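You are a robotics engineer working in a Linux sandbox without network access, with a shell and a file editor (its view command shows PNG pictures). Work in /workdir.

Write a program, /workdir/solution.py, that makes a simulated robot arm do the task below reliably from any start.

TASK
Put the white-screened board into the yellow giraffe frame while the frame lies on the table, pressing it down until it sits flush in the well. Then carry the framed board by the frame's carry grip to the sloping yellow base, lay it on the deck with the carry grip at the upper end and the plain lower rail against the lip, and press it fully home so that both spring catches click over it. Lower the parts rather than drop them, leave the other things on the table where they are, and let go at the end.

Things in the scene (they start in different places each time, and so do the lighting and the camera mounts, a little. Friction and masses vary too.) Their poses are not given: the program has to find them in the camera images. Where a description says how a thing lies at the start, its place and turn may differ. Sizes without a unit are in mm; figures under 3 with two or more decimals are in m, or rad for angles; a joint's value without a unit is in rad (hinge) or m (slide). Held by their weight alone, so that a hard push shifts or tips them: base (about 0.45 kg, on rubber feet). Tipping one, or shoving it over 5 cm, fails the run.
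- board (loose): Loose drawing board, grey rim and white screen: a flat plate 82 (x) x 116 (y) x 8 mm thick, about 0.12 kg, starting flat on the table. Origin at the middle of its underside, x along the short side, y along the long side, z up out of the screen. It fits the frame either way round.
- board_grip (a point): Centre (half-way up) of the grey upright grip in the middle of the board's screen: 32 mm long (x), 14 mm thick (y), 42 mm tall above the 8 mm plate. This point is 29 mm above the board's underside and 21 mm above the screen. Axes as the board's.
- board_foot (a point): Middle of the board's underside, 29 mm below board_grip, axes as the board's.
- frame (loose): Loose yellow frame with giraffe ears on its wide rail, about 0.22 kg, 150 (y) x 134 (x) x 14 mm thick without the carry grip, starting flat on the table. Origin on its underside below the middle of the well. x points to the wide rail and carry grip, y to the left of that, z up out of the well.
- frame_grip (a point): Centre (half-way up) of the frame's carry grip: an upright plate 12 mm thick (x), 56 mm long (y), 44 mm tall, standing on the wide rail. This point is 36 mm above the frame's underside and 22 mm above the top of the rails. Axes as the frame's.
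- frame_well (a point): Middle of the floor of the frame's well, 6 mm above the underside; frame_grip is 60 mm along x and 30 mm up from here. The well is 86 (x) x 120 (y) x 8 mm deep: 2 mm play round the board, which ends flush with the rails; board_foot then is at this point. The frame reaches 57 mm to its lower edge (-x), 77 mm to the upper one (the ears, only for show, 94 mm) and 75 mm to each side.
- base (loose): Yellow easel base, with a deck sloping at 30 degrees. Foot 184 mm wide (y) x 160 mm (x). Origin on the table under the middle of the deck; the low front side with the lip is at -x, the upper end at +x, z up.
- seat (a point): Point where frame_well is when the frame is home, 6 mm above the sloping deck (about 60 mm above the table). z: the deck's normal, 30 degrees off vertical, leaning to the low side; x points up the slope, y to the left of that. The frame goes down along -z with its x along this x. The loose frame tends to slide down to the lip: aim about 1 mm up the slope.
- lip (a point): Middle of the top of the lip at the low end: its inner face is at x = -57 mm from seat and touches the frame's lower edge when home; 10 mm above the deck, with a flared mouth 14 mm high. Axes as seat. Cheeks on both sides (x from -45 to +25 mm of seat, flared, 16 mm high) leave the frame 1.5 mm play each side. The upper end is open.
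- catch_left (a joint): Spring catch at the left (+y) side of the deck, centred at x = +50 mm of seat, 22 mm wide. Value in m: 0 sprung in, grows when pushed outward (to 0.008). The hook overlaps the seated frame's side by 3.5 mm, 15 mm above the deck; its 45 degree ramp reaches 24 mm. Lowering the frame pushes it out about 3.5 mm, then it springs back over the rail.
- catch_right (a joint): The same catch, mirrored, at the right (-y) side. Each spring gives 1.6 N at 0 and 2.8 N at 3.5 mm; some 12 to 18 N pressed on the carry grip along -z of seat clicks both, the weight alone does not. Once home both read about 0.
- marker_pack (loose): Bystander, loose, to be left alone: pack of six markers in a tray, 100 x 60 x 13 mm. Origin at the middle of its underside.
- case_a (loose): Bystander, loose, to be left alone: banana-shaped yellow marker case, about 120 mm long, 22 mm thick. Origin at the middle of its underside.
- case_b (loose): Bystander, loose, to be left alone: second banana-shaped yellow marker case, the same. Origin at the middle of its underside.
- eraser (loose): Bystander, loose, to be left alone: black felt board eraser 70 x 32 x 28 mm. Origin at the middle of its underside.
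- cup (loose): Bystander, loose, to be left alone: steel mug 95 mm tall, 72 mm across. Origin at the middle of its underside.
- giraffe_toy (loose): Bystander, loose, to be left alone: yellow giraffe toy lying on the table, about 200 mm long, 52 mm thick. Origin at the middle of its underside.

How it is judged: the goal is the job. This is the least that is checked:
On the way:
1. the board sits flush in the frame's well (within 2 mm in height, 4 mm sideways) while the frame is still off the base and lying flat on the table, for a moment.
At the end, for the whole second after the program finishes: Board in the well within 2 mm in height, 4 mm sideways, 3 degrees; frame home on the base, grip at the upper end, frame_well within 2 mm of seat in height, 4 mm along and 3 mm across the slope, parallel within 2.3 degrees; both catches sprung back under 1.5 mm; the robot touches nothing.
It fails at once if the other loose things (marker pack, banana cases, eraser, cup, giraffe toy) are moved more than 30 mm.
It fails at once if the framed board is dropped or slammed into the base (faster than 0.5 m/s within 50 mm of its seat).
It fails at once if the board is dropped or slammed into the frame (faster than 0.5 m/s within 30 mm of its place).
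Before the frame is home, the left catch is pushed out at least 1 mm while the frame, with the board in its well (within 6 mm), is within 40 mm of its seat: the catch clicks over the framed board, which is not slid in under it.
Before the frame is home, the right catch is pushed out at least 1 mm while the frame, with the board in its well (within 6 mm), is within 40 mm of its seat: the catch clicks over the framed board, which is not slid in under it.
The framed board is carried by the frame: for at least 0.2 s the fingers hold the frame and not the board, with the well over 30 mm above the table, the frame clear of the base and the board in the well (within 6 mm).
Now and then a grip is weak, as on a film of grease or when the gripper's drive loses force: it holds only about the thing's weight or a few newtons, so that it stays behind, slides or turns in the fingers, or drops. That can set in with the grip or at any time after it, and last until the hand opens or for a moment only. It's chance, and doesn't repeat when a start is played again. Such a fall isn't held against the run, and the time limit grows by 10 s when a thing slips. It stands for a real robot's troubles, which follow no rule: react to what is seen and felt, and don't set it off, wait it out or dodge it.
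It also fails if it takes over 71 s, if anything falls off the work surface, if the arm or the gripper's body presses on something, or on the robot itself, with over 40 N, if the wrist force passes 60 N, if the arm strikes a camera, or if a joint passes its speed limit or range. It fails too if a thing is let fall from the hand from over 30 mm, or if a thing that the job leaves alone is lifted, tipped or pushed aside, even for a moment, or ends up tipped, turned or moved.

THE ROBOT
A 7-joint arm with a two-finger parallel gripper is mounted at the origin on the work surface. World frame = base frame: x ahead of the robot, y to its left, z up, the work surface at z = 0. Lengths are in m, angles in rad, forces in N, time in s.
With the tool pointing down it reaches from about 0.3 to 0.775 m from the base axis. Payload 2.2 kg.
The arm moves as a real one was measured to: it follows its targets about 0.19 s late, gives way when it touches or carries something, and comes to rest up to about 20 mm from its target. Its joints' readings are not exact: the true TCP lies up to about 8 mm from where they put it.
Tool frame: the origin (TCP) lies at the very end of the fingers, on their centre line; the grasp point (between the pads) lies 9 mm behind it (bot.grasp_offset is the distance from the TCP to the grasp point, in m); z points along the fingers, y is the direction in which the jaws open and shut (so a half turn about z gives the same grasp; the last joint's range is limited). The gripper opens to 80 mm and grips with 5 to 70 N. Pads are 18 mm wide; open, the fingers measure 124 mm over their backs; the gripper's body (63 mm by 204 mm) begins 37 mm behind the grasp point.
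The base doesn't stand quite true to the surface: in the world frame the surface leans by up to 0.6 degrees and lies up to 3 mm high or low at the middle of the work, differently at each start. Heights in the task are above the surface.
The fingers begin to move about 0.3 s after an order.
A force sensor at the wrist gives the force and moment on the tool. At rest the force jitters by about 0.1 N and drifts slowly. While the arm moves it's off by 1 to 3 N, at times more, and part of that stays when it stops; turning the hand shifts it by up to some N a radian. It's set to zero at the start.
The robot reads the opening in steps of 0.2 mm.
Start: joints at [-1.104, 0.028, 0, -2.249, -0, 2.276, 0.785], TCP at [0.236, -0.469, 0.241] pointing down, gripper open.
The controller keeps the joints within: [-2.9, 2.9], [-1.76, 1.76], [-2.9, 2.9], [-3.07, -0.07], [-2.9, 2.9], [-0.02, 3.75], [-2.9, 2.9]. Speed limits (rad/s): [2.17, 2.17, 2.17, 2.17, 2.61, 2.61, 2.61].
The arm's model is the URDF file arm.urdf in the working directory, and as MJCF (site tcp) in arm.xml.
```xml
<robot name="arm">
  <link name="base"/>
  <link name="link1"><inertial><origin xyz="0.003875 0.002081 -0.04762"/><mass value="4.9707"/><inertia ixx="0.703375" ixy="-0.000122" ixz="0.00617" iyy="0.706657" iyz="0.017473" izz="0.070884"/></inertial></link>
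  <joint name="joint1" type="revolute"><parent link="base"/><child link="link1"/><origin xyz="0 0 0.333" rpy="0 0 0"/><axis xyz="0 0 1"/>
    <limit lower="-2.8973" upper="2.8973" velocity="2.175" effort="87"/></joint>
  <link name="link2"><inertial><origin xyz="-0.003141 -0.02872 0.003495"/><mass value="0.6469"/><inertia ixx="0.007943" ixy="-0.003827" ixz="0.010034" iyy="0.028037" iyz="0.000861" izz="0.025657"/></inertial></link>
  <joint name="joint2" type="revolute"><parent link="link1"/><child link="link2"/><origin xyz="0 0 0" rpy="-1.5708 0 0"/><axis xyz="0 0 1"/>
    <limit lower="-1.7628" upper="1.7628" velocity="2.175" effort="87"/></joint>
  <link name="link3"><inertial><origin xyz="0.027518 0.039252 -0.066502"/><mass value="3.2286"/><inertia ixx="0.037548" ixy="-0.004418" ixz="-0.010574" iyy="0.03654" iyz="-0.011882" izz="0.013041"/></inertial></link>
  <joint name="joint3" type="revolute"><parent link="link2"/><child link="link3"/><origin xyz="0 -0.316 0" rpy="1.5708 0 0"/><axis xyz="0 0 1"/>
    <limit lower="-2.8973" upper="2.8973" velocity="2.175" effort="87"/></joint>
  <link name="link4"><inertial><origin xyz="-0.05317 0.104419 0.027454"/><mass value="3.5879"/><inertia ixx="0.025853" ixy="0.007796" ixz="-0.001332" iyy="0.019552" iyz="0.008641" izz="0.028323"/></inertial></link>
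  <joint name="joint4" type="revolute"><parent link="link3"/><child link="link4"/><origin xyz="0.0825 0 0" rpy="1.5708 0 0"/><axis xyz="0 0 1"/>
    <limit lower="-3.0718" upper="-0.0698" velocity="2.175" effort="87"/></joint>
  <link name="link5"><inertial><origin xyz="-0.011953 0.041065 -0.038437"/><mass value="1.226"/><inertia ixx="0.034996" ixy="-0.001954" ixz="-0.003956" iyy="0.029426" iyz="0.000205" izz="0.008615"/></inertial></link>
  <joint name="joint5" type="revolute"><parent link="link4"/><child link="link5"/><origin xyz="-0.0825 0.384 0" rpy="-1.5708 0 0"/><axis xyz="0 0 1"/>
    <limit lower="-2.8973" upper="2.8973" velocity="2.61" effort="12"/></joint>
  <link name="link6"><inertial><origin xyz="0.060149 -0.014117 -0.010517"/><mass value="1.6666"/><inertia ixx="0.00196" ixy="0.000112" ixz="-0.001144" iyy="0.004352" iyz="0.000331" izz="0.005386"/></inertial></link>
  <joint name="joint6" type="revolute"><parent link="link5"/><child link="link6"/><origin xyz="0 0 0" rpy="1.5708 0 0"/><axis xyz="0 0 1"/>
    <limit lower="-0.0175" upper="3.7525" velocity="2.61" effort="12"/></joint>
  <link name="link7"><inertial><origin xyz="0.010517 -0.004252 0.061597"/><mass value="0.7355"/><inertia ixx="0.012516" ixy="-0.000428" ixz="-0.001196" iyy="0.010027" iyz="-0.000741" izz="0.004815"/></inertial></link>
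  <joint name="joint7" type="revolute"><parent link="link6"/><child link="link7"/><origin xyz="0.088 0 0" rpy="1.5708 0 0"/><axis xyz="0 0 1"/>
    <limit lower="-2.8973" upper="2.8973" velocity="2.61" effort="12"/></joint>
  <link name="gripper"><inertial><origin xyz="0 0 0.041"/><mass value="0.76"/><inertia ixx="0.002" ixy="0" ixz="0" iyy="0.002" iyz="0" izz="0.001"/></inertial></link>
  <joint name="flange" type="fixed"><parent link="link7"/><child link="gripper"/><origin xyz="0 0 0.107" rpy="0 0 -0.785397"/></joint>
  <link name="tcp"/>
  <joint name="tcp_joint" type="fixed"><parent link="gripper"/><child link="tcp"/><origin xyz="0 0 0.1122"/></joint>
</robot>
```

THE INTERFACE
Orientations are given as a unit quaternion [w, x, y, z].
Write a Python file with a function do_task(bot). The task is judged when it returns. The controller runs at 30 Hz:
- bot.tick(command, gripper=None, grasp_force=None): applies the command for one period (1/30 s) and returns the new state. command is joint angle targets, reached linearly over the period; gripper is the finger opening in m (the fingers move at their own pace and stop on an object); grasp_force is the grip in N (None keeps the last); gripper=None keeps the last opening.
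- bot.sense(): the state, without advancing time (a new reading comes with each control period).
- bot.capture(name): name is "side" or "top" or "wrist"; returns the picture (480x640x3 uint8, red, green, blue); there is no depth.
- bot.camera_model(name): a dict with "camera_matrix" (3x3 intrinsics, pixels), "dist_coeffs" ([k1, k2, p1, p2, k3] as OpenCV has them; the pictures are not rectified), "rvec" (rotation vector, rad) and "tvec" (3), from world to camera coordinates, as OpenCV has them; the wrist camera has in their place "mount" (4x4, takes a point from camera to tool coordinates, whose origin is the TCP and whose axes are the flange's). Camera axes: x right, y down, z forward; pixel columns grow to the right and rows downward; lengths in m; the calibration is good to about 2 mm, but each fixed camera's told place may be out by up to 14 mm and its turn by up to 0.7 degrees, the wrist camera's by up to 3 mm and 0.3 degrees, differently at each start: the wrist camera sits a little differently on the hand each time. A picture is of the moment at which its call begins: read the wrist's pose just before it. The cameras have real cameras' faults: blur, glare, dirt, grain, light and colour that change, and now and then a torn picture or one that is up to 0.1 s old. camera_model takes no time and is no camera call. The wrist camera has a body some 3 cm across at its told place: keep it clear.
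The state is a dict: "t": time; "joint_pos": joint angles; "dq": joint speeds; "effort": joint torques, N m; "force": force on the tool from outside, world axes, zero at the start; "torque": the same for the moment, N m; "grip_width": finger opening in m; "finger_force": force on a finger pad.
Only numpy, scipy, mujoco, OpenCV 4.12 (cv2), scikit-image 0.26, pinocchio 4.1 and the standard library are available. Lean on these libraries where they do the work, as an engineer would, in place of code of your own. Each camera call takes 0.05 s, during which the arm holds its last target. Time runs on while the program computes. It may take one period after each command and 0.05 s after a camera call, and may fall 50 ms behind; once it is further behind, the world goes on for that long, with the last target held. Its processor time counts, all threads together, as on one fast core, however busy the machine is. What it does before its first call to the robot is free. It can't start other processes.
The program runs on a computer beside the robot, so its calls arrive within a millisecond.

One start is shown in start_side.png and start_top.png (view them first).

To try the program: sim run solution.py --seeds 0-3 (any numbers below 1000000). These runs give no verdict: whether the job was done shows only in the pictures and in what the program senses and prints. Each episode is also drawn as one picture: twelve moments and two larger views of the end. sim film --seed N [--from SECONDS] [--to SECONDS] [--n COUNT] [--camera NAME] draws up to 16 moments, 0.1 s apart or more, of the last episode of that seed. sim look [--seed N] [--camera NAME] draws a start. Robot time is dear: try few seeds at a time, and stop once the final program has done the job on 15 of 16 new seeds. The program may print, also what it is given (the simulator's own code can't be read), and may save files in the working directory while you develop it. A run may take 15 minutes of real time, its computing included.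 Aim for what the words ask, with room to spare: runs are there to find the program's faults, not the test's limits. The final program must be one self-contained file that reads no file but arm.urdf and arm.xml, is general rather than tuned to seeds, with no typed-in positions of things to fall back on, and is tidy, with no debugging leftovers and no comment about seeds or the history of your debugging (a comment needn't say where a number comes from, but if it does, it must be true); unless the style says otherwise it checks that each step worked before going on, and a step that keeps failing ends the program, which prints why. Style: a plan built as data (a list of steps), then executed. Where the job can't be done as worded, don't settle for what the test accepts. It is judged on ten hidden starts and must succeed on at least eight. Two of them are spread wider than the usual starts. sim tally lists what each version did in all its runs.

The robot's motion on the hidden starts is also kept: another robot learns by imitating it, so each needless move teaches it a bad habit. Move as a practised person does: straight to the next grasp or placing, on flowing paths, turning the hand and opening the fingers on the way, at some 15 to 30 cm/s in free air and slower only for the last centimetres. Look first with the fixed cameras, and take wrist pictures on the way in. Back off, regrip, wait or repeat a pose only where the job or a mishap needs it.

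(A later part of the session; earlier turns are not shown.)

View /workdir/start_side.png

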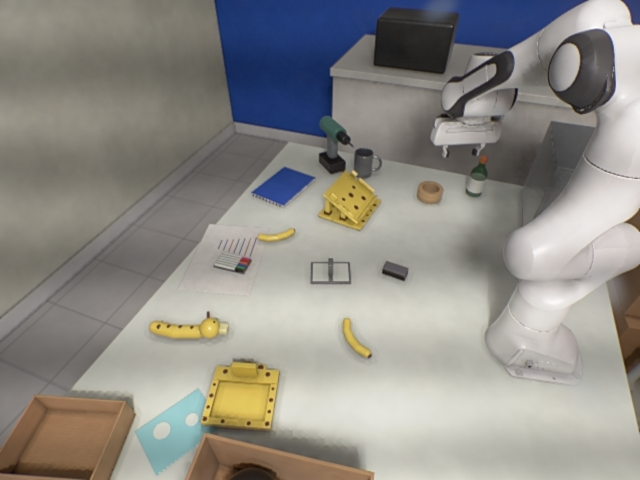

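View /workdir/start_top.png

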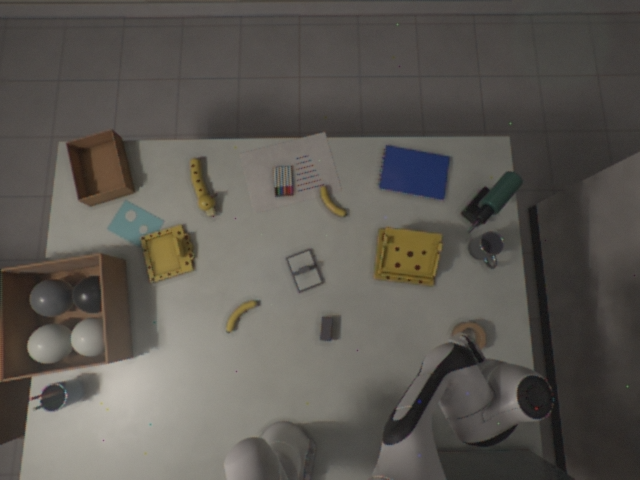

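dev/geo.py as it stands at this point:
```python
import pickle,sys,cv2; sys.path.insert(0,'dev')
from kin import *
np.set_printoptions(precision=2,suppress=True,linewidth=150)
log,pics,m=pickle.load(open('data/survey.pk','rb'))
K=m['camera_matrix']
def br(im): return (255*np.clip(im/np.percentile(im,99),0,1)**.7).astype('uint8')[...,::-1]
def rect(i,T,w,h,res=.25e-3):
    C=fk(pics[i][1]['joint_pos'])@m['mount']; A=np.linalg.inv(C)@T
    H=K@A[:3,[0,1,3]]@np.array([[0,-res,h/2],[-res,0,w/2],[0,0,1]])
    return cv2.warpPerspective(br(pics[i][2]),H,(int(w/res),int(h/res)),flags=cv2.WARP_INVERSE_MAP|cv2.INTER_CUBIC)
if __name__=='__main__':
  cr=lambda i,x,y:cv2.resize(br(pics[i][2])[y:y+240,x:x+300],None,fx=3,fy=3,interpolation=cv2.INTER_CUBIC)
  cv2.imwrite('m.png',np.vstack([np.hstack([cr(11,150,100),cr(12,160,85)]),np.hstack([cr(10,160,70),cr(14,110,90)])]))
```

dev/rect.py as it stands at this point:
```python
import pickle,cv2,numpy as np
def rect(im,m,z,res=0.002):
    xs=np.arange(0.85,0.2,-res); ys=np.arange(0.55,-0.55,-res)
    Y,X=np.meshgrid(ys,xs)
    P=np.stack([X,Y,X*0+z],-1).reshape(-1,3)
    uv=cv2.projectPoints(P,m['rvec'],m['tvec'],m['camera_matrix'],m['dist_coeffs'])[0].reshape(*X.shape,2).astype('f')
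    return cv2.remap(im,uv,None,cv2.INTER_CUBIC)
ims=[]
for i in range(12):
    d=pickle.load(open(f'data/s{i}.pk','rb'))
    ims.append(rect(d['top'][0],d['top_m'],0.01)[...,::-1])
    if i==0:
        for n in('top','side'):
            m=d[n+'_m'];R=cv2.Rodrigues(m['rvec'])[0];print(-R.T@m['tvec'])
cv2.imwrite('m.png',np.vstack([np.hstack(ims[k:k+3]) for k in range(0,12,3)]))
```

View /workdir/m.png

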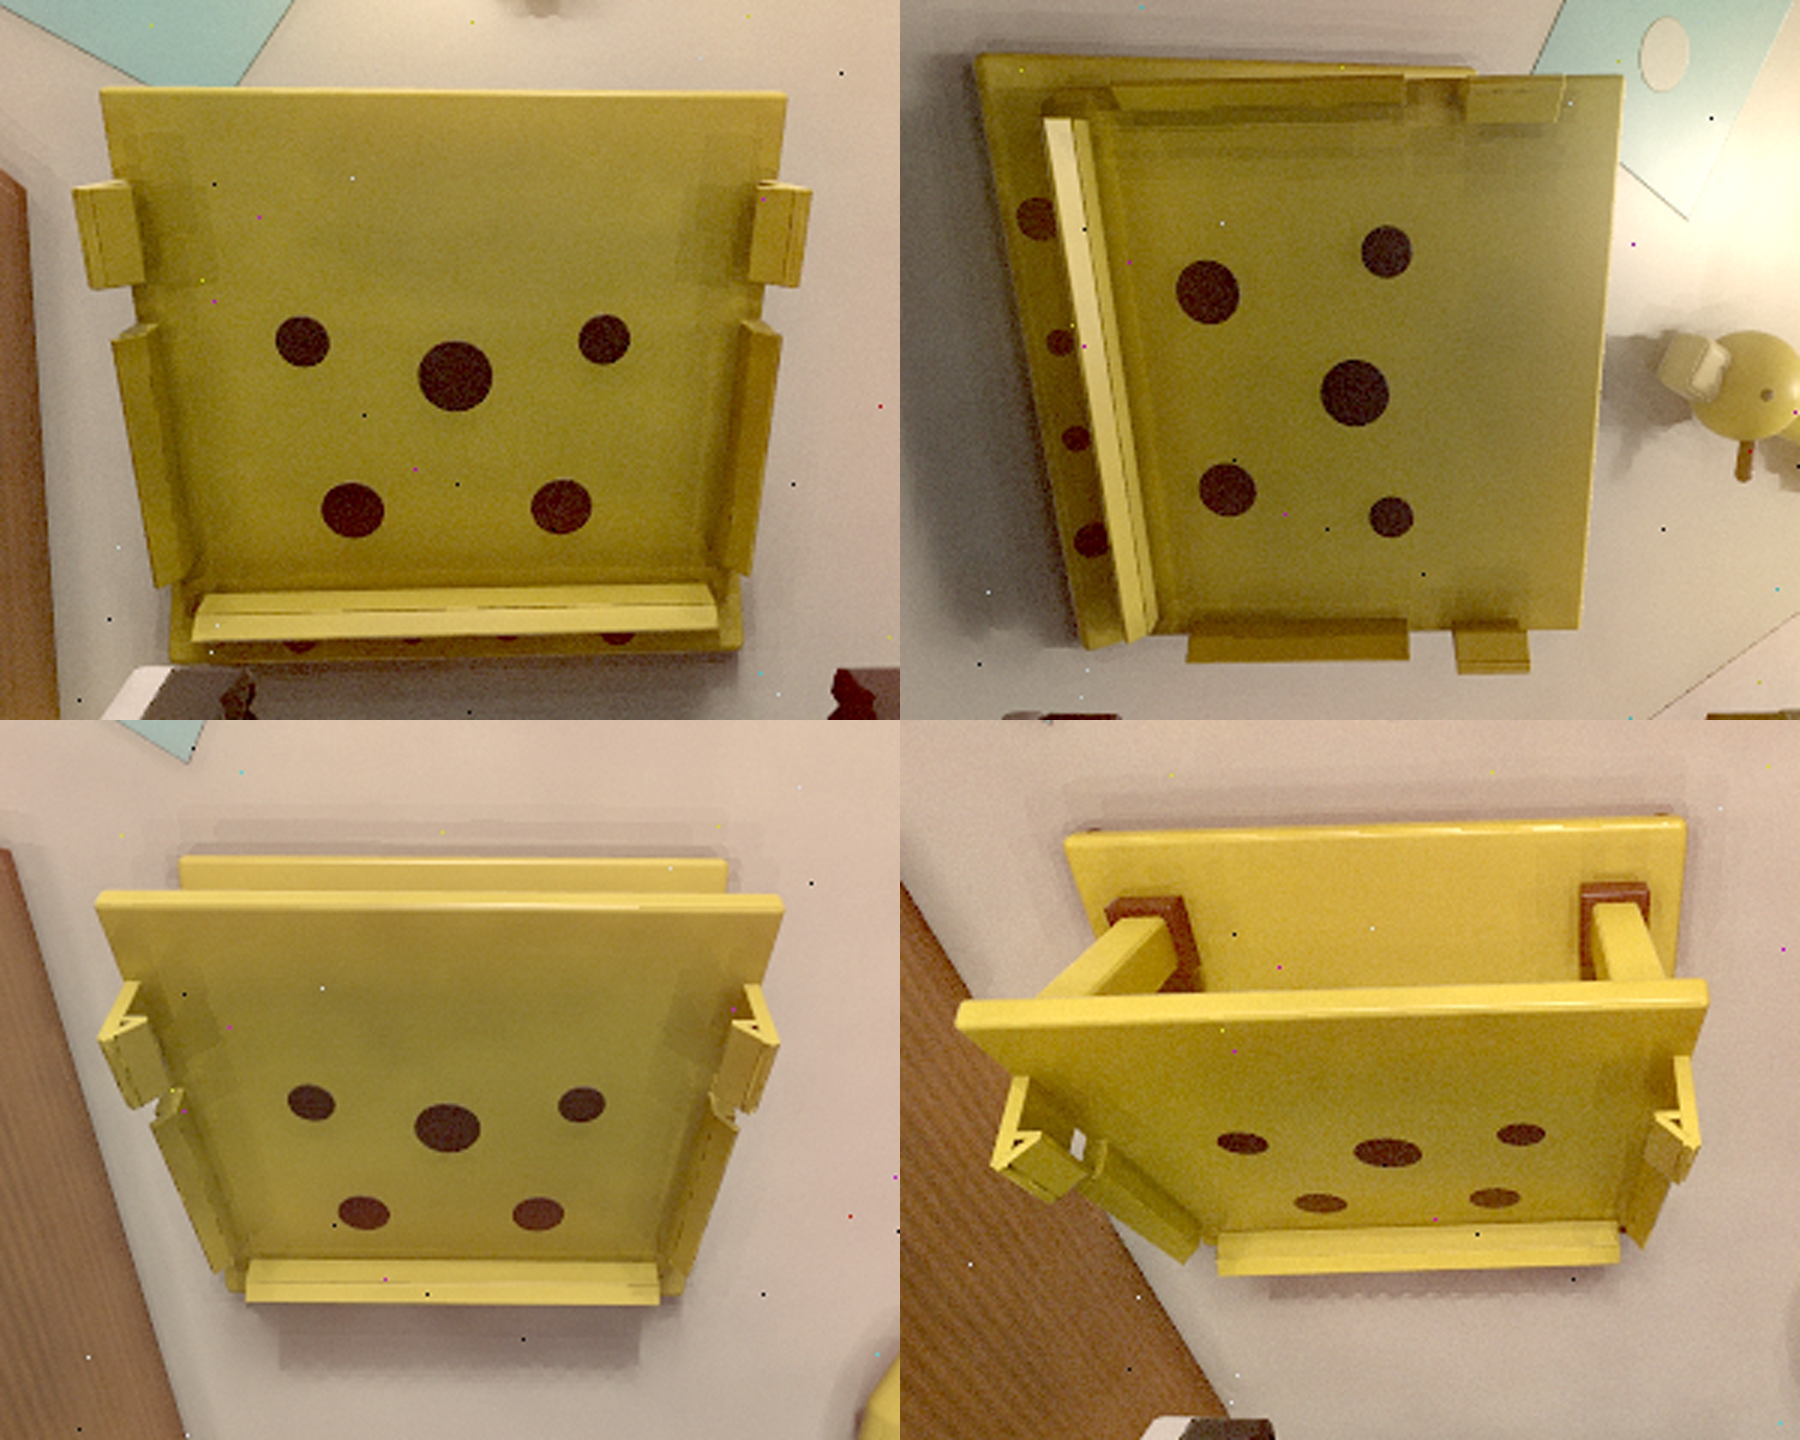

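```bash
cd /workdir; cat > dev/geo2.py <<'E'
from geo import *
from scipy.optimize import least_squares
ob={11:((150,100),(0,0),dict(s1L=(302,341),s1R=(604,339),s0=(455,376),s2L=(353,510),s2R=(561,506),dL=(101,92),dR=(787,96),cuL=(73,188),clL=(90,288),cuR=(811,190),clR=(798,287),kuL=(112,339),klL=(158,587),kuR=(781,336),klR=(749,575),lL=(192,641),lR=(717,629),ffL=(170,660),ffR=(742,648))),
12:((160,85),(900,0),dict(s1L=(1386,251),s1R=(1391,517),s0=(1355,393),s2L=(1207,292),s2R=(1227,489),dL=(1623,76),dR=(1579,629),cuL=(1566,74),clL=(1467,75),cuR=(1530,673),clR=(1458,673),kuL=(1404,75),klL=(1110,86),kuR=(1410,659),klR=(1186,662),lL=(1044,119),lR=(1127,643),ffL=(975,56),ffR=(1084,648),frL=(1473,68))),
10:((160,70),(0,720),dict(s1L=(311,1102),s1R=(582,1104),s0=(447,1128),s2L=(364,1213),s2R=(538,1214),dL=(95,906),dR=(784,910),cuL=(99,1040),cuR=(779,1044),kuL=(151,1121),kuR=(739,1128),klL=(214,1273),klR=(692,1276),lL=(246,1301),lR=(659,1304),frL=(180,862),frR=(727,865))),
14:((110,90),(900,720),dict(s1L=(1242,1143),s1R=(1521,1134),s0=(1387,1153),s2L=(1320,1203),s2R=(1494,1197),dL=(955,1026),dR=(1708,1003),cuL=(991,1165),cuR=(1701,1146),klL=(1186,1263),klR=(1644,1248),lL=(1219,1276),lR=(1619,1262),frL=(1065,840),frR=(1687,824)))}
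P0=dict(s1=(20,40,-6),s0=(10,0,-6),s2=(-30,30,-6),d=(85,82,-6),cu=(61,82,18),cl=(39,82,18),ku=(25,82,10),kl=(-45,82,10),l=(-62,75,8),ff=(-95,92,-5),fr=(45,92,-85))
names=list(P0)
def T6(v):
    T=np.eye(4);T[:3,:3]=Rot.from_rotvec(v[3:]).as_matrix();T[:3,3]=v[:3];return T
S=T6([.46,.35,.06,0,-np.pi/6,0])
def f(x):
    P=dict(zip(names,x[24:].reshape(-1,3)));r=[]
    for k,(i,(c,o,pts)) in enumerate(ob.items()):
        A=np.linalg.inv(fk(pics[i][1]['joint_pos'])@m['mount'])@S@T6(x[6*k:6*k+6])
        for n,uv in pts.items():
            p=P[n.rstrip('LR')]*[1,-1 if n[-1]=='R' else 1,1]*1e-3
            h=K@(A[:3,:3]@p+A[:3,3]); r+=list((h[:2]/h[2]-(np.array(c)+(np.array(uv)-o+.5)/3-.5))*(3 if n[0]=='s' else 1))
    r+=[10*(P[n][2]+6) for n in('s0','s1','s2')]+[P['cu'][0]-61,P['cl'][0]-39,P['ku'][0]-25,P['kl'][0]+45,P['s0'][1]]
    return np.array(r)
s=least_squares(f,np.r_[np.zeros(24),np.array(list(P0.values())).ravel()],loss='soft_l1',x_scale='jac')
print(np.std(s.fun))
for n,p in zip(names,s.x[24:].reshape(-1,3)): print(n,p,(S[:3,:3]@p))
for k in range(4):
    T=S@T6(s.x[6*k:6*k+6]);print(T[:3,3]*1e3,Rot.from_matrix(T[:3,:3]).as_euler('xyz',degrees=True))
def pnp(i,P,uv):
    _,r,t=cv2.solvePnP(np.array(P)*1e-3,np.array(uv,float),K,None,flags=cv2.SOLVEPNP_IPPE); r,t=cv2.solvePnPRefineLM(np.array(P)*1e-3,np.array(uv,float),K,None,r,t)
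    T=fk(pics[i][1]['joint_pos'])@m['mount']@T6(np.r_[t.ravel(),r.ravel()]);print(T[:3,3]*1e3,Rot.from_matrix(T[:3,:3]).as_euler('xyz',degrees=True));return T
Tf=pnp(2,[(-57,-75,0),(-57,75,0),(77,75,0),(77,-75,0)],[(199,89),(473,115),(421,317),(212,302)])
Tf2=pnp(1,[(-57,-75,0),(-57,75,0),(77,75,0),(77,-75,0)],[(387,10),(528,232),(362,341),(208,193)])
Tb=pnp(8,[(41,58,0),(41,-58,0),(-41,-58,0),(-41,58,0)],[(269,227),(469,196),(467,316),(299,335)])
cv2.imwrite('m.png',np.hstack([rect(2,Tf,.16,.2),rect(1,Tf2,.16,.2),rect(8,Tb,.14,.2)]))
E
python dev/geo2.py
```

View /workdir/m.png

```text
0.30697228616684036
s1 [19.87 40.07 -6.01] [20.21 40.07  4.73]
s0 [ 9.89  0.08 -5.99] [11.55  0.08 -0.24]
s2 [-30.35  29.96  -6.  ] [-23.28  29.96 -20.37]
d [80.61 82.07 -7.36] [73.49 82.07 33.93]
cu [60.97 80.94 17.75] [43.93 80.94 45.85]
cl [39.13 81.3  17.28] [25.25 81.3  34.53]
ku [24.89 82.3   8.49] [17.31 82.3  19.8 ]
kl [-44.99  81.84   9.4 ] [-43.66  81.84 -14.35]
l [-62.52  74.8    9.43] [-58.86  74.8  -23.09]
ff [-86.02  91.16 -11.67] [-68.66  91.16 -53.11]
fr [ 49.73  91.37 -91.4 ] [ 88.77  91.37 -54.29]
[459.53 348.59  64.29] [  1.21 -30.18   0.55]
[459.9  346.76  64.9 ] [  1.15 -30.47   0.63]
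[465.85 345.56  65.69] [  0.47 -30.84   0.43]
[467.02 343.99  63.92] [  0.09 -31.05   0.48]
[ 460.83 -198.58   16.89] [  0.15  -0.04 130.38]
[ 459.6  -199.97   16.77] [ -0.1    0.68 130.5 ]
[509.31  58.12  10.82] [-2.57 -0.73 83.5 ]
```

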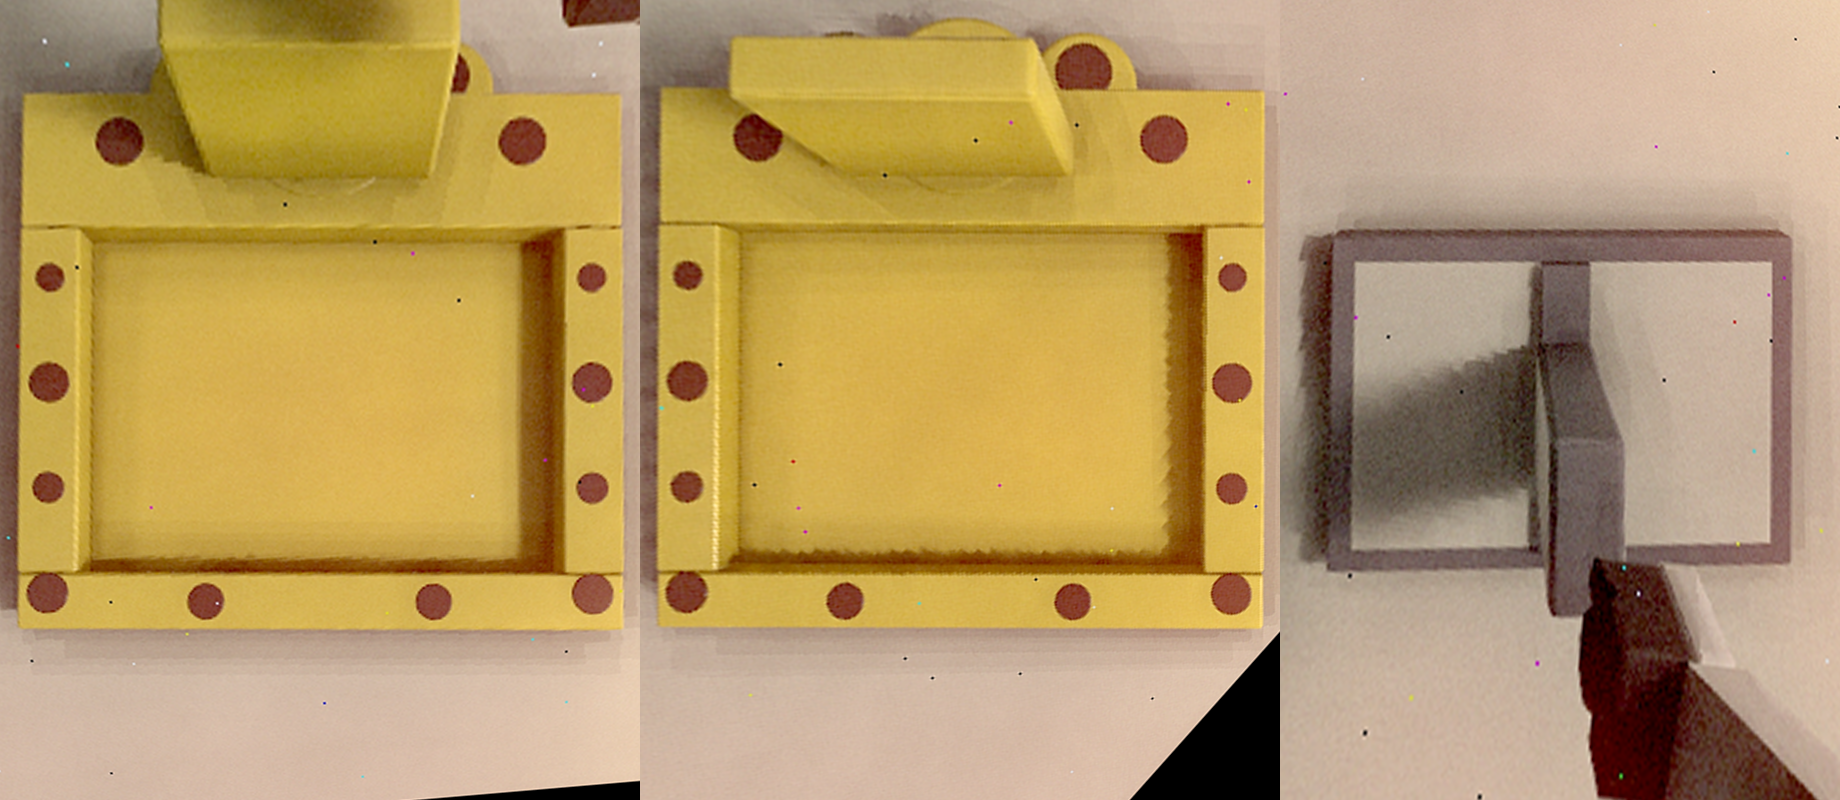

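```bash
cd /workdir; mkdir -p parts; cat > parts/a_head.py <<'E'
"""Put the drawing board into the giraffe frame, then click the frame onto the easel base.

The fixed cameras find the three parts roughly.  Wrist pictures taken on the way then refine
their poses, the pose of the part in the hand and the arm's own calibration in one Kalman
filter, and the motion is steered onto the latest estimate.  The job itself is PLAN, at the
end of the file.  Lengths are in m and angles in rad, except where MM or DEG is written.
"""
import itertools
import os
from dataclasses import dataclass

import cv2
import mujoco
import numpy as np
from scipy.spatial.transform import Rotation

cv2.setNumThreads(1)
MM = 1e-3
DEG = np.pi / 180
PERIOD = 1 / 30


# ---------------------------------------------------------------- rigid transforms

def rot(vector):
    return cv2.Rodrigues(np.asarray(vector, float))[0]


def rotvec(matrix):
    return Rotation.from_matrix(matrix[:3, :3]).as_rotvec()


def pose(position=(0, 0, 0), turn=(0, 0, 0)):
    T = np.eye(4)
    T[:3, :3], T[:3, 3] = rot(turn), position
    return T


def inv(T):
    out = np.eye(4)
    out[:3, :3], out[:3, 3] = T[:3, :3].T, -T[:3, 3] @ T[:3, :3]
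    return out


def apply(T, points):
    return points @ T[:3, :3].T + T[:3, 3]


def nudged(T, delta):
    """T shifted by delta[:3] and turned about its own origin by delta[3:], in outer axes."""
    out = T.copy()
    out[:3, 3] += delta[:3]
    out[:3, :3] = rot(delta[3:]) @ T[:3, :3]
    return out


def difference(A, B):
    """The delta for which nudged(B, delta) is A."""
    return np.r_[A[:3, 3] - B[:3, 3], rotvec(A[:3, :3] @ B[:3, :3].T)]


def carried(R, lever):
    """Matrix that takes a delta in axes R to outer axes, at a point `lever` farther on."""
    A = np.zeros((6, 6))
    A[:3, :3] = A[3:, 3:] = R
    A[:3, 3:] = np.cross(R.T, lever).T
    return A


def yaw_of(T):
    return np.arctan2(T[1, 0], T[0, 0])


def unit(vectors):
    return vectors / (np.linalg.norm(vectors, axis=-1, keepdims=True) + 1e-12)


E
cat > parts/b_vision.py <<'E'
# ---------------------------------------------------------------- shapes of the parts

LIGHT, YELLOW = 0, 1            # picture channels in which an edge shows
SEAT = pose((0, 0, 60 * MM), (0, -30 * DEG, 0))         # in the base
WELL = pose((0, 0, 6 * MM))                             # in the frame
HOME = SEAT @ inv(WELL)                                 # the seated frame, in the base


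@dataclass
class Box:
    pose: np.ndarray
    half: np.ndarray

    def moved(self, T):
        return Box(T @ self.pose, self.half)

    def crossing(self, eye, points):
        """Where rays enter the box (0 at the eye, 1 at the points); infinite if they miss."""
        R = self.pose[:3, :3]
        start, rays = (eye - self.pose[:3, 3]) @ R, (points - eye) @ R + 1e-12
        a, b = (-self.half - start) / rays, (self.half - start) / rays
        enter, leave = np.minimum(a, b).max(1), np.maximum(a, b).min(1)
        return np.where((enter < leave) & (leave > 0), enter, np.inf)

    def distance(self, points):
        out = np.abs(apply(inv(self.pose), points)) - self.half
        return np.linalg.norm(np.maximum(out, 0), axis=1) + np.minimum(out.max(1), 0)

    def lattice(self, pitch=20 * MM):
        axes = [np.linspace(-h, h, int(2 * h / pitch) + 2) for h in self.half]
        return apply(self.pose, np.stack(np.meshgrid(*axes), -1).reshape(-1, 3))


def box(x, y, z, within=np.eye(4)):
    """A box from its (low, high) limits in mm."""
    limits = np.array([x, y, z]) * MM
    return Box(within @ pose(limits.mean(1)), np.abs(limits[:, 1] - limits[:, 0]) / 2)


# Edges are rows of: point (3), tangent (3), direction in which the channel rises (3),
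# channel, weight in the fit.

def line_edges(a, b, rising, channel, weight, pitch):
    count = int(np.linalg.norm(b - a) / pitch)
    points = a + np.outer((np.arange(count) + 0.5) / count, b - a)
    return np.c_[points, np.tile(np.r_[unit(b - a), unit(rising), channel, weight], (count, 1))]


def spot_edges(spots, within, count):
    """Rims of dark spots (x, y, radius in mm), mirrored in y, in the xy plane of `within`."""
    angles = np.arange(count) * 2 * np.pi / count
    out = np.c_[np.cos(angles), np.sin(angles), 0 * angles]
    along, R = np.cross((0, 0, 1), out), within[:3, :3]
    return np.vstack([
        np.c_[apply(within, ((x, side, 0) + radius * out) * MM), along @ R.T, out @ R.T,
              np.full(count, LIGHT), np.ones(count)]
        for x, y, radius in spots for side in {y, -y}])


def rim_edges(x, y, z, inward, weight):
    """A rectangle of half sizes x, y (mm), brighter inside (inward = 1) or outside (-1)."""
    corners = np.array([(x, y, z), (-x, y, z), (-x, -y, z), (x, -y, z)]) * MM
    return np.vstack([line_edges(a, b, -inward * (a + b) * (1, 1, 0), LIGHT, weight, 5 * MM)
                      for a, b in zip(corners, np.roll(corners, -1, 0))])


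def outline_edges(plate, weight):
    """The long edges of a yellow plate; those that form its outline are chosen per picture."""
    rows = []
    for along, side, level in itertools.product((0, 1), (-1, 1), (-1, 1)):
        sign = np.array([side, side, level], float)
        sign[along] = 0
        ends = sign * plate.half + np.outer((-0.95, 0.95), np.eye(3)[along] * plate.half)
        rows.append(line_edges(*apply(plate.pose, ends), -plate.pose[:3, :3] @ sign,
                               YELLOW, weight, 12 * MM))
    return np.vstack(rows)


@dataclass(eq=False)
class Shape:
    name: str
    boxes: list
    edges: np.ndarray


BOARD = Shape("board",
              [box((-41, 41), (-58, 58), (0, 8)), box((-17, 17), (-8, 8), (8, 51)),
               box((-35, 35), (-8, 8), (8, 11))],
              np.vstack([rim_edges(35, 52, 8, 1, 1), rim_edges(41, 58, 6, -1, 0)]))

FRAME_PLATE = box((-57, 77), (-75, 75), (0, 14))
FRAME = Shape("frame",
              [FRAME_PLATE, box((53, 67), (-29, 29), (14, 59)), box((77, 95), (-44, 44), (0, 13))],
              np.vstack([spot_edges([(65, 50, 6), (30, 67.5, 3.5), (4, 67.5, 5), (-22, 67.5, 4),
                                     (-48, 67.5, 5), (-50, 28, 4.5)], pose((0, 0, 14 * MM)), 8),
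                         outline_edges(FRAME_PLATE, 0.15)]))

DECK, FOOT = box((-63, 80), (-82, 82), (-12, -6), SEAT), box((-69, 90), (-92, 92), (1, 7))
BASE = Shape("base",
             [DECK, FOOT, box((-63, -57), (-75, 75), (-6, 10), SEAT),
              box((40, 72), (-82, 82), (7, 70))]
             + [box(x, (side * y, side * 82.5), (-6, z), SEAT) for side in (-1, 1)
                for x, y, z in (((-45, 25), 76, 10), ((39, 61), 71, 18))],
             np.vstack([spot_edges([(20, 40, 7), (10, 0, 10), (-30, 30, 9)], HOME, 14),
                        outline_edges(DECK, 0.3), outline_edges(FOOT, 0.15)]))


def hand_boxes(opening):
    """The gripper's body and fingers, in the tool frame."""
    y = opening / 2 / MM
    return [box((-32, 32), (-102, 102), (-112, -46))] + [
        box((-12, 12), (side * (y - 2), side * (y + thick)), z) for side in (-1, 1)
        for thick, z in ((16, (-20, 1)), (26, (-46, -20)))]


# ---------------------------------------------------------------- measuring in a picture

@dataclass
class Sighting:
    pose: np.ndarray
    information: np.ndarray     # 6 x 6, from the picture alone
    pull: np.ndarray            # information times the delta that the picture alone asks for
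    quality: float              # share of the edges in view that were found
    count: int


class View:
    """A picture with its camera's pose, freed of lens distortion."""

    def __init__(self, image, model, camera=None):
        self.K = model["camera_matrix"]
        if camera is None:
            camera = inv(pose(np.ravel(model["tvec"]), model["rvec"]))
            image = cv2.undistort(image, self.K, model["dist_coeffs"])
        else:
            image = cv2.medianBlur(image, 3)
        self.camera, self.eye = camera, camera[:3, 3]
        red, green, blue = cv2.split(cv2.GaussianBlur(image.astype(np.float32), (3, 3), 0.6))
        self.channels = [green + 3, (np.minimum(red, green) - blue) / (green + 8)]
        self.slopes = {}

    def project(self, points):
        """Pixels of the points, and how they change as the points move (n x 2 x 3)."""
        h = apply(inv(self.camera), points) @ self.K.T
        depth = np.maximum(h[:, 2:], 1e-3)
        pixels, rows = h[:, :2] / depth, self.K @ self.camera[:3, :3].T
        return pixels, (rows[:2] - pixels[:, :, None] * rows[2]) / depth[:, :, None]

    def visible_edges(self, shape, T, obstacles):
        """Rows of shape.edges in plain view, with their image normals."""
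        edges, R = shape.edges, T[:3, :3]
        points, rising = apply(T, edges[:, :3]), edges[:, 6:9] @ R.T
        pixels, slope = self.project(points)
        tangent = np.einsum("nij,nj->ni", slope, edges[:, 3:6] @ R.T)
        normals = unit(tangent[:, ::-1] * (1, -1))
        normals *= np.sign(np.einsum("ni,nij,nj->n", normals, slope, rising))[:, None]
        seen = np.all((pixels > 4) & (pixels < (635, 475)), axis=1)
        outline = edges[:, 9] == YELLOW
        probes = points - outline[:, None] * rising * 2 * MM
        free = np.where(outline, 1e3, 1 - 4 * MM / np.linalg.norm(points - self.eye, axis=1))
        for solid in [b.moved(T) for b in shape.boxes] + obstacles:
            seen &= solid.crossing(self.eye, probes) > free
        return edges[seen], normals[seen]

    def edge_directions(self, shrink):
        """Gradients of both channels, shrunk to a coarser scale; near unit length on edges."""
        if shrink not in self.slopes:
            self.slopes[shrink] = []
            for image, faint in ((np.log(self.channels[LIGHT]), 0.05), (self.channels[YELLOW], 0.05)):
                image = cv2.resize(image, None, fx=1 / shrink, fy=1 / shrink,
                                   interpolation=cv2.INTER_AREA)
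                gx, gy = (cv2.Sobel(image, -1, *order, scale=1 / 8) for order in ((1, 0), (0, 1)))
                size = np.sqrt(gx * gx + gy * gy + faint ** 2)
                self.slopes[shrink].append((gx / size, gy / size))
        return self.slopes[shrink]

    def search(self, shape, T, reach, turns, obstacles=()):
        """Slide and turn the shape over the table around T; returns the best (score, pose)."""
        pixel = np.linalg.norm(T[:3, 3] - self.eye) / self.K[0, 0]
        shrink = int(np.clip(round(2.2 * MM / pixel), 1, 4))
        steps = np.arange(-reach, reach + MM, 3 * MM)
        shifts = np.stack(np.meshgrid(steps, steps)).reshape(2, -1).astype(np.float32)
        best = (-1.0, T)
        for turn in turns:
            turned = nudged(T, np.array([0, 0, 0, 0, 0, turn]))
            edges, normals = self.visible_edges(shape, turned, list(obstacles))
            score = np.zeros(shifts.shape[1])
            for channel, gradient in enumerate(self.edge_directions(shrink)):
                rows = edges[:, 9] == channel
                if not rows.any():
                    continue
                pixels, slope = self.project(apply(turned, edges[rows, :3]))
                pixels = ((pixels + 0.5) / shrink - 0.5).astype(np.float32)
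                slope = (slope[:, :, :2] / shrink).astype(np.float32)
                u, v = (pixels[:, i, None] + slope[:, i] @ shifts for i in (0, 1))
                for part, normal in zip(gradient, normals[rows].T.astype(np.float32)):
                    score += normal @ cv2.remap(part, u, v, cv2.INTER_LINEAR)
            k = score.argmax()
            if score[k] / max(len(edges), 60) > best[0]:
                best = (score[k] / max(len(edges), 60), pose((*shifts[:, k], 0)) @ turned)
        return best

    def edge_offsets(self, channels, pixels, normals, reach):
        """Distance along each normal to the rising edge there, and whether there is one."""
        steps = np.arange(-reach - 2, reach + 3)
        u, v = ((pixels[:, i, None] + normals[:, i, None] * steps).astype(np.float32) for i in (0, 1))
        light, yellow = (cv2.remap(image, u, v, cv2.INTER_LINEAR, borderMode=cv2.BORDER_REPLICATE)
                         for image in self.channels)
        profile = np.where(channels[:, None] == LIGHT, light / light.mean(1, keepdims=True), yellow)
        rise = profile[:, 2:] - profile[:, :-2]
        k = (rise[:, 1:-1] * (1 - 0.4 * (steps[2:-2] / reach) ** 2)).argmax(1) + 1
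        before, peak, after = (rise[np.arange(len(k)), k + i] for i in (-1, 0, 1))
        found = (peak > 0.08) & (peak >= before) & (peak >= after)
        return steps[k + 1] + 0.5 * (after - before) / np.maximum(2 * peak - before - after, 1e-6), found

    def fit(self, shape, T, spread, obstacles=(), reaches=(7, 3, 2)):
        """Pull the shape's edges onto the picture's, from T, which is good to `spread` (6)."""
        edges, normals = self.visible_edges(shape, T, list(obstacles))
        used = edges[:, 10] > 0
        edges, normals = edges[used], normals[used]
        if len(edges) < 20:
            return None
        prior, start = np.diag(1 / np.square(spread)), T
        for reach in reaches:
            points = apply(T, edges[:, :3])
            pixels, slope = self.project(points)
            offsets, found = self.edge_offsets(edges[:, 9], pixels, normals, reach)
            push = np.einsum("ni,nij->nj", normals, slope)
            J = np.c_[push, np.cross(points - T[:3, 3], push)]
            delta, strayed = np.zeros(6), difference(T, start)
            for scale in np.geomspace(reach / 2, max(reach / 5, 0.5), 5):
                miss = offsets - J @ delta
                weights = found * edges[:, 10] / (1 + (miss / scale) ** 2) ** 2 / 0.6 ** 2
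                information = J.T @ (J * weights[:, None])
                delta = np.linalg.solve(information + prior, J.T @ (weights * offsets) - prior @ strayed)
            T = nudged(T, delta)
        miss = offsets - J @ delta
        good = found & (np.abs(miss) < 1)
        return Sighting(T, information, J.T @ (weights * miss),
                        np.average(good, weights=edges[:, 10]), int(good.sum()))

    def table_map(self, image, height, xs, ys):
        """The image resampled on a level grid."""
        grid = np.stack(np.meshgrid(xs, ys, [height], indexing="ij"), -1).reshape(-1, 3)
        h = apply(inv(self.camera), grid) @ self.K.T
        pixels = (h[:, :2] / np.maximum(h[:, 2:], 1e-3)).reshape(len(xs), len(ys), 2)
        return cv2.remap(image, pixels.astype(np.float32), None, cv2.INTER_LINEAR,
                         borderMode=cv2.BORDER_REPLICATE)


# ---------------------------------------------------------------- finding parts anywhere in reach

CELL = 3 * MM
GRID_X, GRID_Y = np.arange(0.15, 0.9, CELL), np.arange(-0.65, 0.65, CELL)
IN_REACH = np.abs(np.hypot(GRID_X[:, None], GRID_Y) - 0.54) < 0.28
LYING = np.array([15 * MM, 15 * MM, 5 * MM, 1 * DEG, 1 * DEG, 8 * DEG])


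def peaks(score, count, least, apart):
    """Grid cells of the highest separate maxima within reach."""
    score, cells = np.where(IN_REACH, score, 0).astype(np.float32), []
    while len(cells) < count and score.max() > least:
        i, j = np.unravel_index(score.argmax(), score.shape)
        cells.append((i, j))
        cv2.circle(score, (int(j), int(i)), int(apart / CELL), 0, -1)
    return cells


def board_guesses(view):
    """Places that look like a dark rim with a bar across it, as (pose, reach, turns)."""
    light = np.log(view.table_map(view.channels[LIGHT], 8 * MM, GRID_X, GRID_Y))
    lines = np.minimum(cv2.morphologyEx(light, cv2.MORPH_BLACKHAT, np.ones((7, 7))), 0.5)
    yaws = np.arange(0, np.pi, 10 * DEG)
    x, y = np.mgrid[-24:25, -24:25] * CELL / MM
    scores = []
    for yaw in yaws:
        u, v = np.abs(x * np.cos(yaw) + y * np.sin(yaw)), np.abs(y * np.cos(yaw) - x * np.sin(yaw))
        outside = np.maximum(u - 38, v - 55)
        drawn = (np.abs(outside) < 4) | ((outside < 0) & (v < 6))
        near = outside < 12
        scores.append(cv2.filter2D(lines, -1, (near * (drawn - drawn[near].mean())).astype(np.float32)))
    scores = np.array(scores)
    return [(pose((GRID_X[i], GRID_Y[j], 0), (0, 0, yaws[scores[:, i, j].argmax()])),
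             9 * MM, np.arange(-8, 9, 4) * DEG) for i, j in peaks(scores.max(0), 5, 0, 40 * MM)]


def yellow_guesses(view, height):
    """The middles of broad yellow patches, as (pose, reach, turns)."""
    yellow = view.table_map(view.channels[YELLOW], height, GRID_X, GRID_Y)
    middle, high = np.percentile(yellow[IN_REACH], (50, 98))
    mask = (yellow > middle + 0.35 * (high - middle)).astype(np.uint8)
    mask = cv2.morphologyEx(mask, cv2.MORPH_CLOSE, np.ones((7, 7)))
    cover = cv2.GaussianBlur(mask.astype(np.float32), (0, 0), 45 * MM / CELL)
    return [(pose((GRID_X[i], GRID_Y[j], 0)), 27 * MM, np.arange(0, 360, 7.5) * DEG)
            for i, j in peaks(cover, 3, 0.42, 130 * MM)]


def find(view, shape, obstacles=()):
    """The best match for a part lying anywhere in reach, as (score, pose)."""
    guesses = board_guesses(view) if shape is BOARD else yellow_guesses(
        view, 14 * MM if shape is FRAME else 45 * MM)
    best = (-1.0, None)
    for guess in guesses:
        T = view.search(shape, *guess, obstacles)[1]
        best = max(best, view.search(shape, T, 6 * MM, np.arange(-4, 5, 2) * DEG, obstacles),
                   key=lambda match: match[0])
    return best


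E
cat > dev/v.py <<'E'
import pickle,time,glob,sys
exec(open('/workdir/parts/a_head.py').read()); exec(open('/workdir/parts/b_vision.py').read())
np.set_printoptions(precision=2,suppress=True,linewidth=170)
def br(im): return np.ascontiguousarray((255*np.clip(im/np.percentile(im,99),0,1)**.7).astype('uint8')[...,::-1])
def draw(im,view,shape,T,obs=(),z=1,col=(0,0,255)):
    e,n=view.visible_edges(shape,T,list(obs))
    if len(e)==0: return
    px,_=view.project(apply(T,e[:,:3]))
    for p,r in zip(px,e):
        if r[10]>0: cv2.circle(im,tuple(int(a) for a in ((p+.5)*z-.5)*16),16,col if r[9]==0 else (255,0,0),-1,cv2.LINE_AA,4)
def desc(T): return f'{T[:3,3]*1e3} {Rotation.from_matrix(T[:3,:3]).as_euler("xyz",degrees=True)}'
E
cat > dev/t_coarse.py <<'E'
from v import *
ims=[]
for i in range(12):
    d=pickle.load(open(f'data/s{i}.pk','rb'))
    t0=time.process_time()
    v=View(d['top'][0],d['top_m']); vs=View(d['side'][0],d['side_m'])
    im=cv2.resize(br(cv2.undistort(d['top'][0],v.K,d['top_m']['dist_coeffs'])),None,fx=2,fy=2)
    for sh in (BOARD,FRAME,BASE):
        t0=time.process_time(); sc,T=find(v,sh); dt=time.process_time()-t0
        flip=max(v.search(sh,nudged(T,np.r_[0,0,0,0,0,a]),.027,np.arange(-4,5,4)*DEG)[0] for a in ([np.pi/2] if sh is BOARD else [np.pi/2,np.pi,-np.pi/2]))
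        s2,T2=find(vs,sh)
        print(i,sh.name,f'{sc:.2f} alt {flip:.2f} {dt:.2f}s',T[:2,3]*1e3,round(yaw_of(T)/DEG),f'| side {s2:.2f}',(T2-T)[:2,3]*1e3 if T2 is not None else '',round((yaw_of(T2)-yaw_of(T))/DEG)if T2 is not None else '')
        draw(im,v,sh,T,z=2)
    ims.append(im[340:680,240:900])
cv2.imwrite('m.png',np.vstack([np.hstack(ims[k:k+3]) for k in range(0,12,3)]))
E
OMP_NUM_THREADS=1 python dev/t_coarse.py
```

View /workdir/m.png

```text
0 board 0.74 alt 0.32 0.13s [495.  76.] 84 | side 0.72 [  6. -18.] 0
0 frame 0.71 alt 0.46 0.11s [ 444. -179.] 132 | side 0.72 [  6. -18.] 0
0 base 0.90 alt 0.49 0.16s [450. 361.] 0 | side 0.88 [  6. -21.] 0
1 board 0.73 alt 0.34 0.12s [ 474. -227.] 10 | side 0.83 [-15.  15.] 0
1 frame 0.64 alt 0.36 0.11s [618. -86.] 26 | side 0.22 [ 30. 210.] 64
1 base 0.85 alt 0.38 0.15s [666. 148.] -15 | side 0.93 [-21.   6.] 0
2 board 0.69 alt 0.32 0.10s [ 501. -242.] 74 | side 0.64 [3. 9.] 0
2 frame 0.70 alt 0.39 0.11s [537. 364.] 13 | side 0.26 [  27. -393.] 85
2 base 0.90 alt 0.54 0.15s [564. -35.] -8 | side 0.94 [0. 3.] 0
3 board 0.65 alt 0.29 0.12s [ 579. -107.] 120 | side 0.67 [0. 9.] 0
3 frame 0.72 alt 0.41 0.11s [ 615. -344.] 120 | side 0.73 [3. 3.] 0
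3 base 0.87 alt 0.49 0.16s [480. 235.] 0 | side 0.91 [0. 9.] 0
4 board 0.60 alt 0.31 0.12s [492. 259.] 58 | side 0.83 [3. 9.] 2
4 frame 0.75 alt 0.47 0.11s [615.  -5.] -128 | side 0.32 [-171. -348.] 210
4 base 0.92 alt 0.52 0.17s [ 432. -365.] -10 | side 0.91 [ 6. 21.] 0
5 board 0.62 alt 0.31 0.12s [495. 364.] 128 | side 0.79 [0. 3.] 0
5 frame 0.73 alt 0.41 0.11s [507.  55.] -171 | side 0.78 [6. 3.] 2
5 base 0.91 alt 0.57 0.15s [ 495. -284.] 0 | side 0.91 [9. 3.] 0
6 board 0.67 alt 0.32 0.12s [ 483. -212.] 154 | side 0.63 [3. 9.] 0
6 frame 0.72 alt 0.40 0.12s [627. 157.] -98 | side 0.80 [9. 9.] 0
6 base 0.92 alt 0.51 0.18s [657. -83.] 9 | side 0.88 [9. 3.] 0
7 board 0.62 alt 0.32 0.12s [513. 208.] 172 | side 0.68 [-9. -9.] 0
7 frame 0.74 alt 0.38 0.13s [ 519. -263.] 70 | side 0.76 [ -9. -12.] 2
7 base 0.92 alt 0.56 0.17s [480.  22.] -8 | side 0.93 [ -9. -12.] 0
8 board 0.62 alt 0.31 0.13s [ 471. -332.] 40 | side 0.73 [-12.  33.] 0
8 frame 0.70 alt 0.38 0.11s [588. -32.] 90 | side 0.28 [ -6. 216.] -195
8 base 0.86 alt 0.45 0.16s [597. 199.] -13 | side 0.82 [-21.  18.] 2
9 board 0.77 alt 0.32 0.12s [ 459. -254.] 166 | side 0.68 [ 3. 12.] -2
9 frame 0.76 alt 0.45 0.13s [591. -29.] 43 | side 0.34 [-162.  291.] -51
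9 base 0.92 alt 0.51 0.18s [432. 238.] -6 | side 0.92 [6. 6.] 0
10 board 0.72 alt 0.35 0.11s [543. -53.] 44 | side 0.78 [ 0. 18.] 0
10 frame 0.73 alt 0.45 0.13s [ 558. -299.] -154 | side 0.31 [ 39. 486.] 71
10 base 0.92 alt 0.48 0.17s [588. 205.] 7 | side 0.85 [-3. 15.] 0
11 board 0.62 alt 0.29 0.11s [540. 214.] 156 | side 0.67 [30.  3.] 2
11 frame 0.72 alt 0.43 0.09s [ 525. -350.] -140 | side 0.70 [33. -3.] 0
11 base 0.87 alt 0.54 0.12s [519. -95.] 0 | side 0.92 [30. -3.] 0
```

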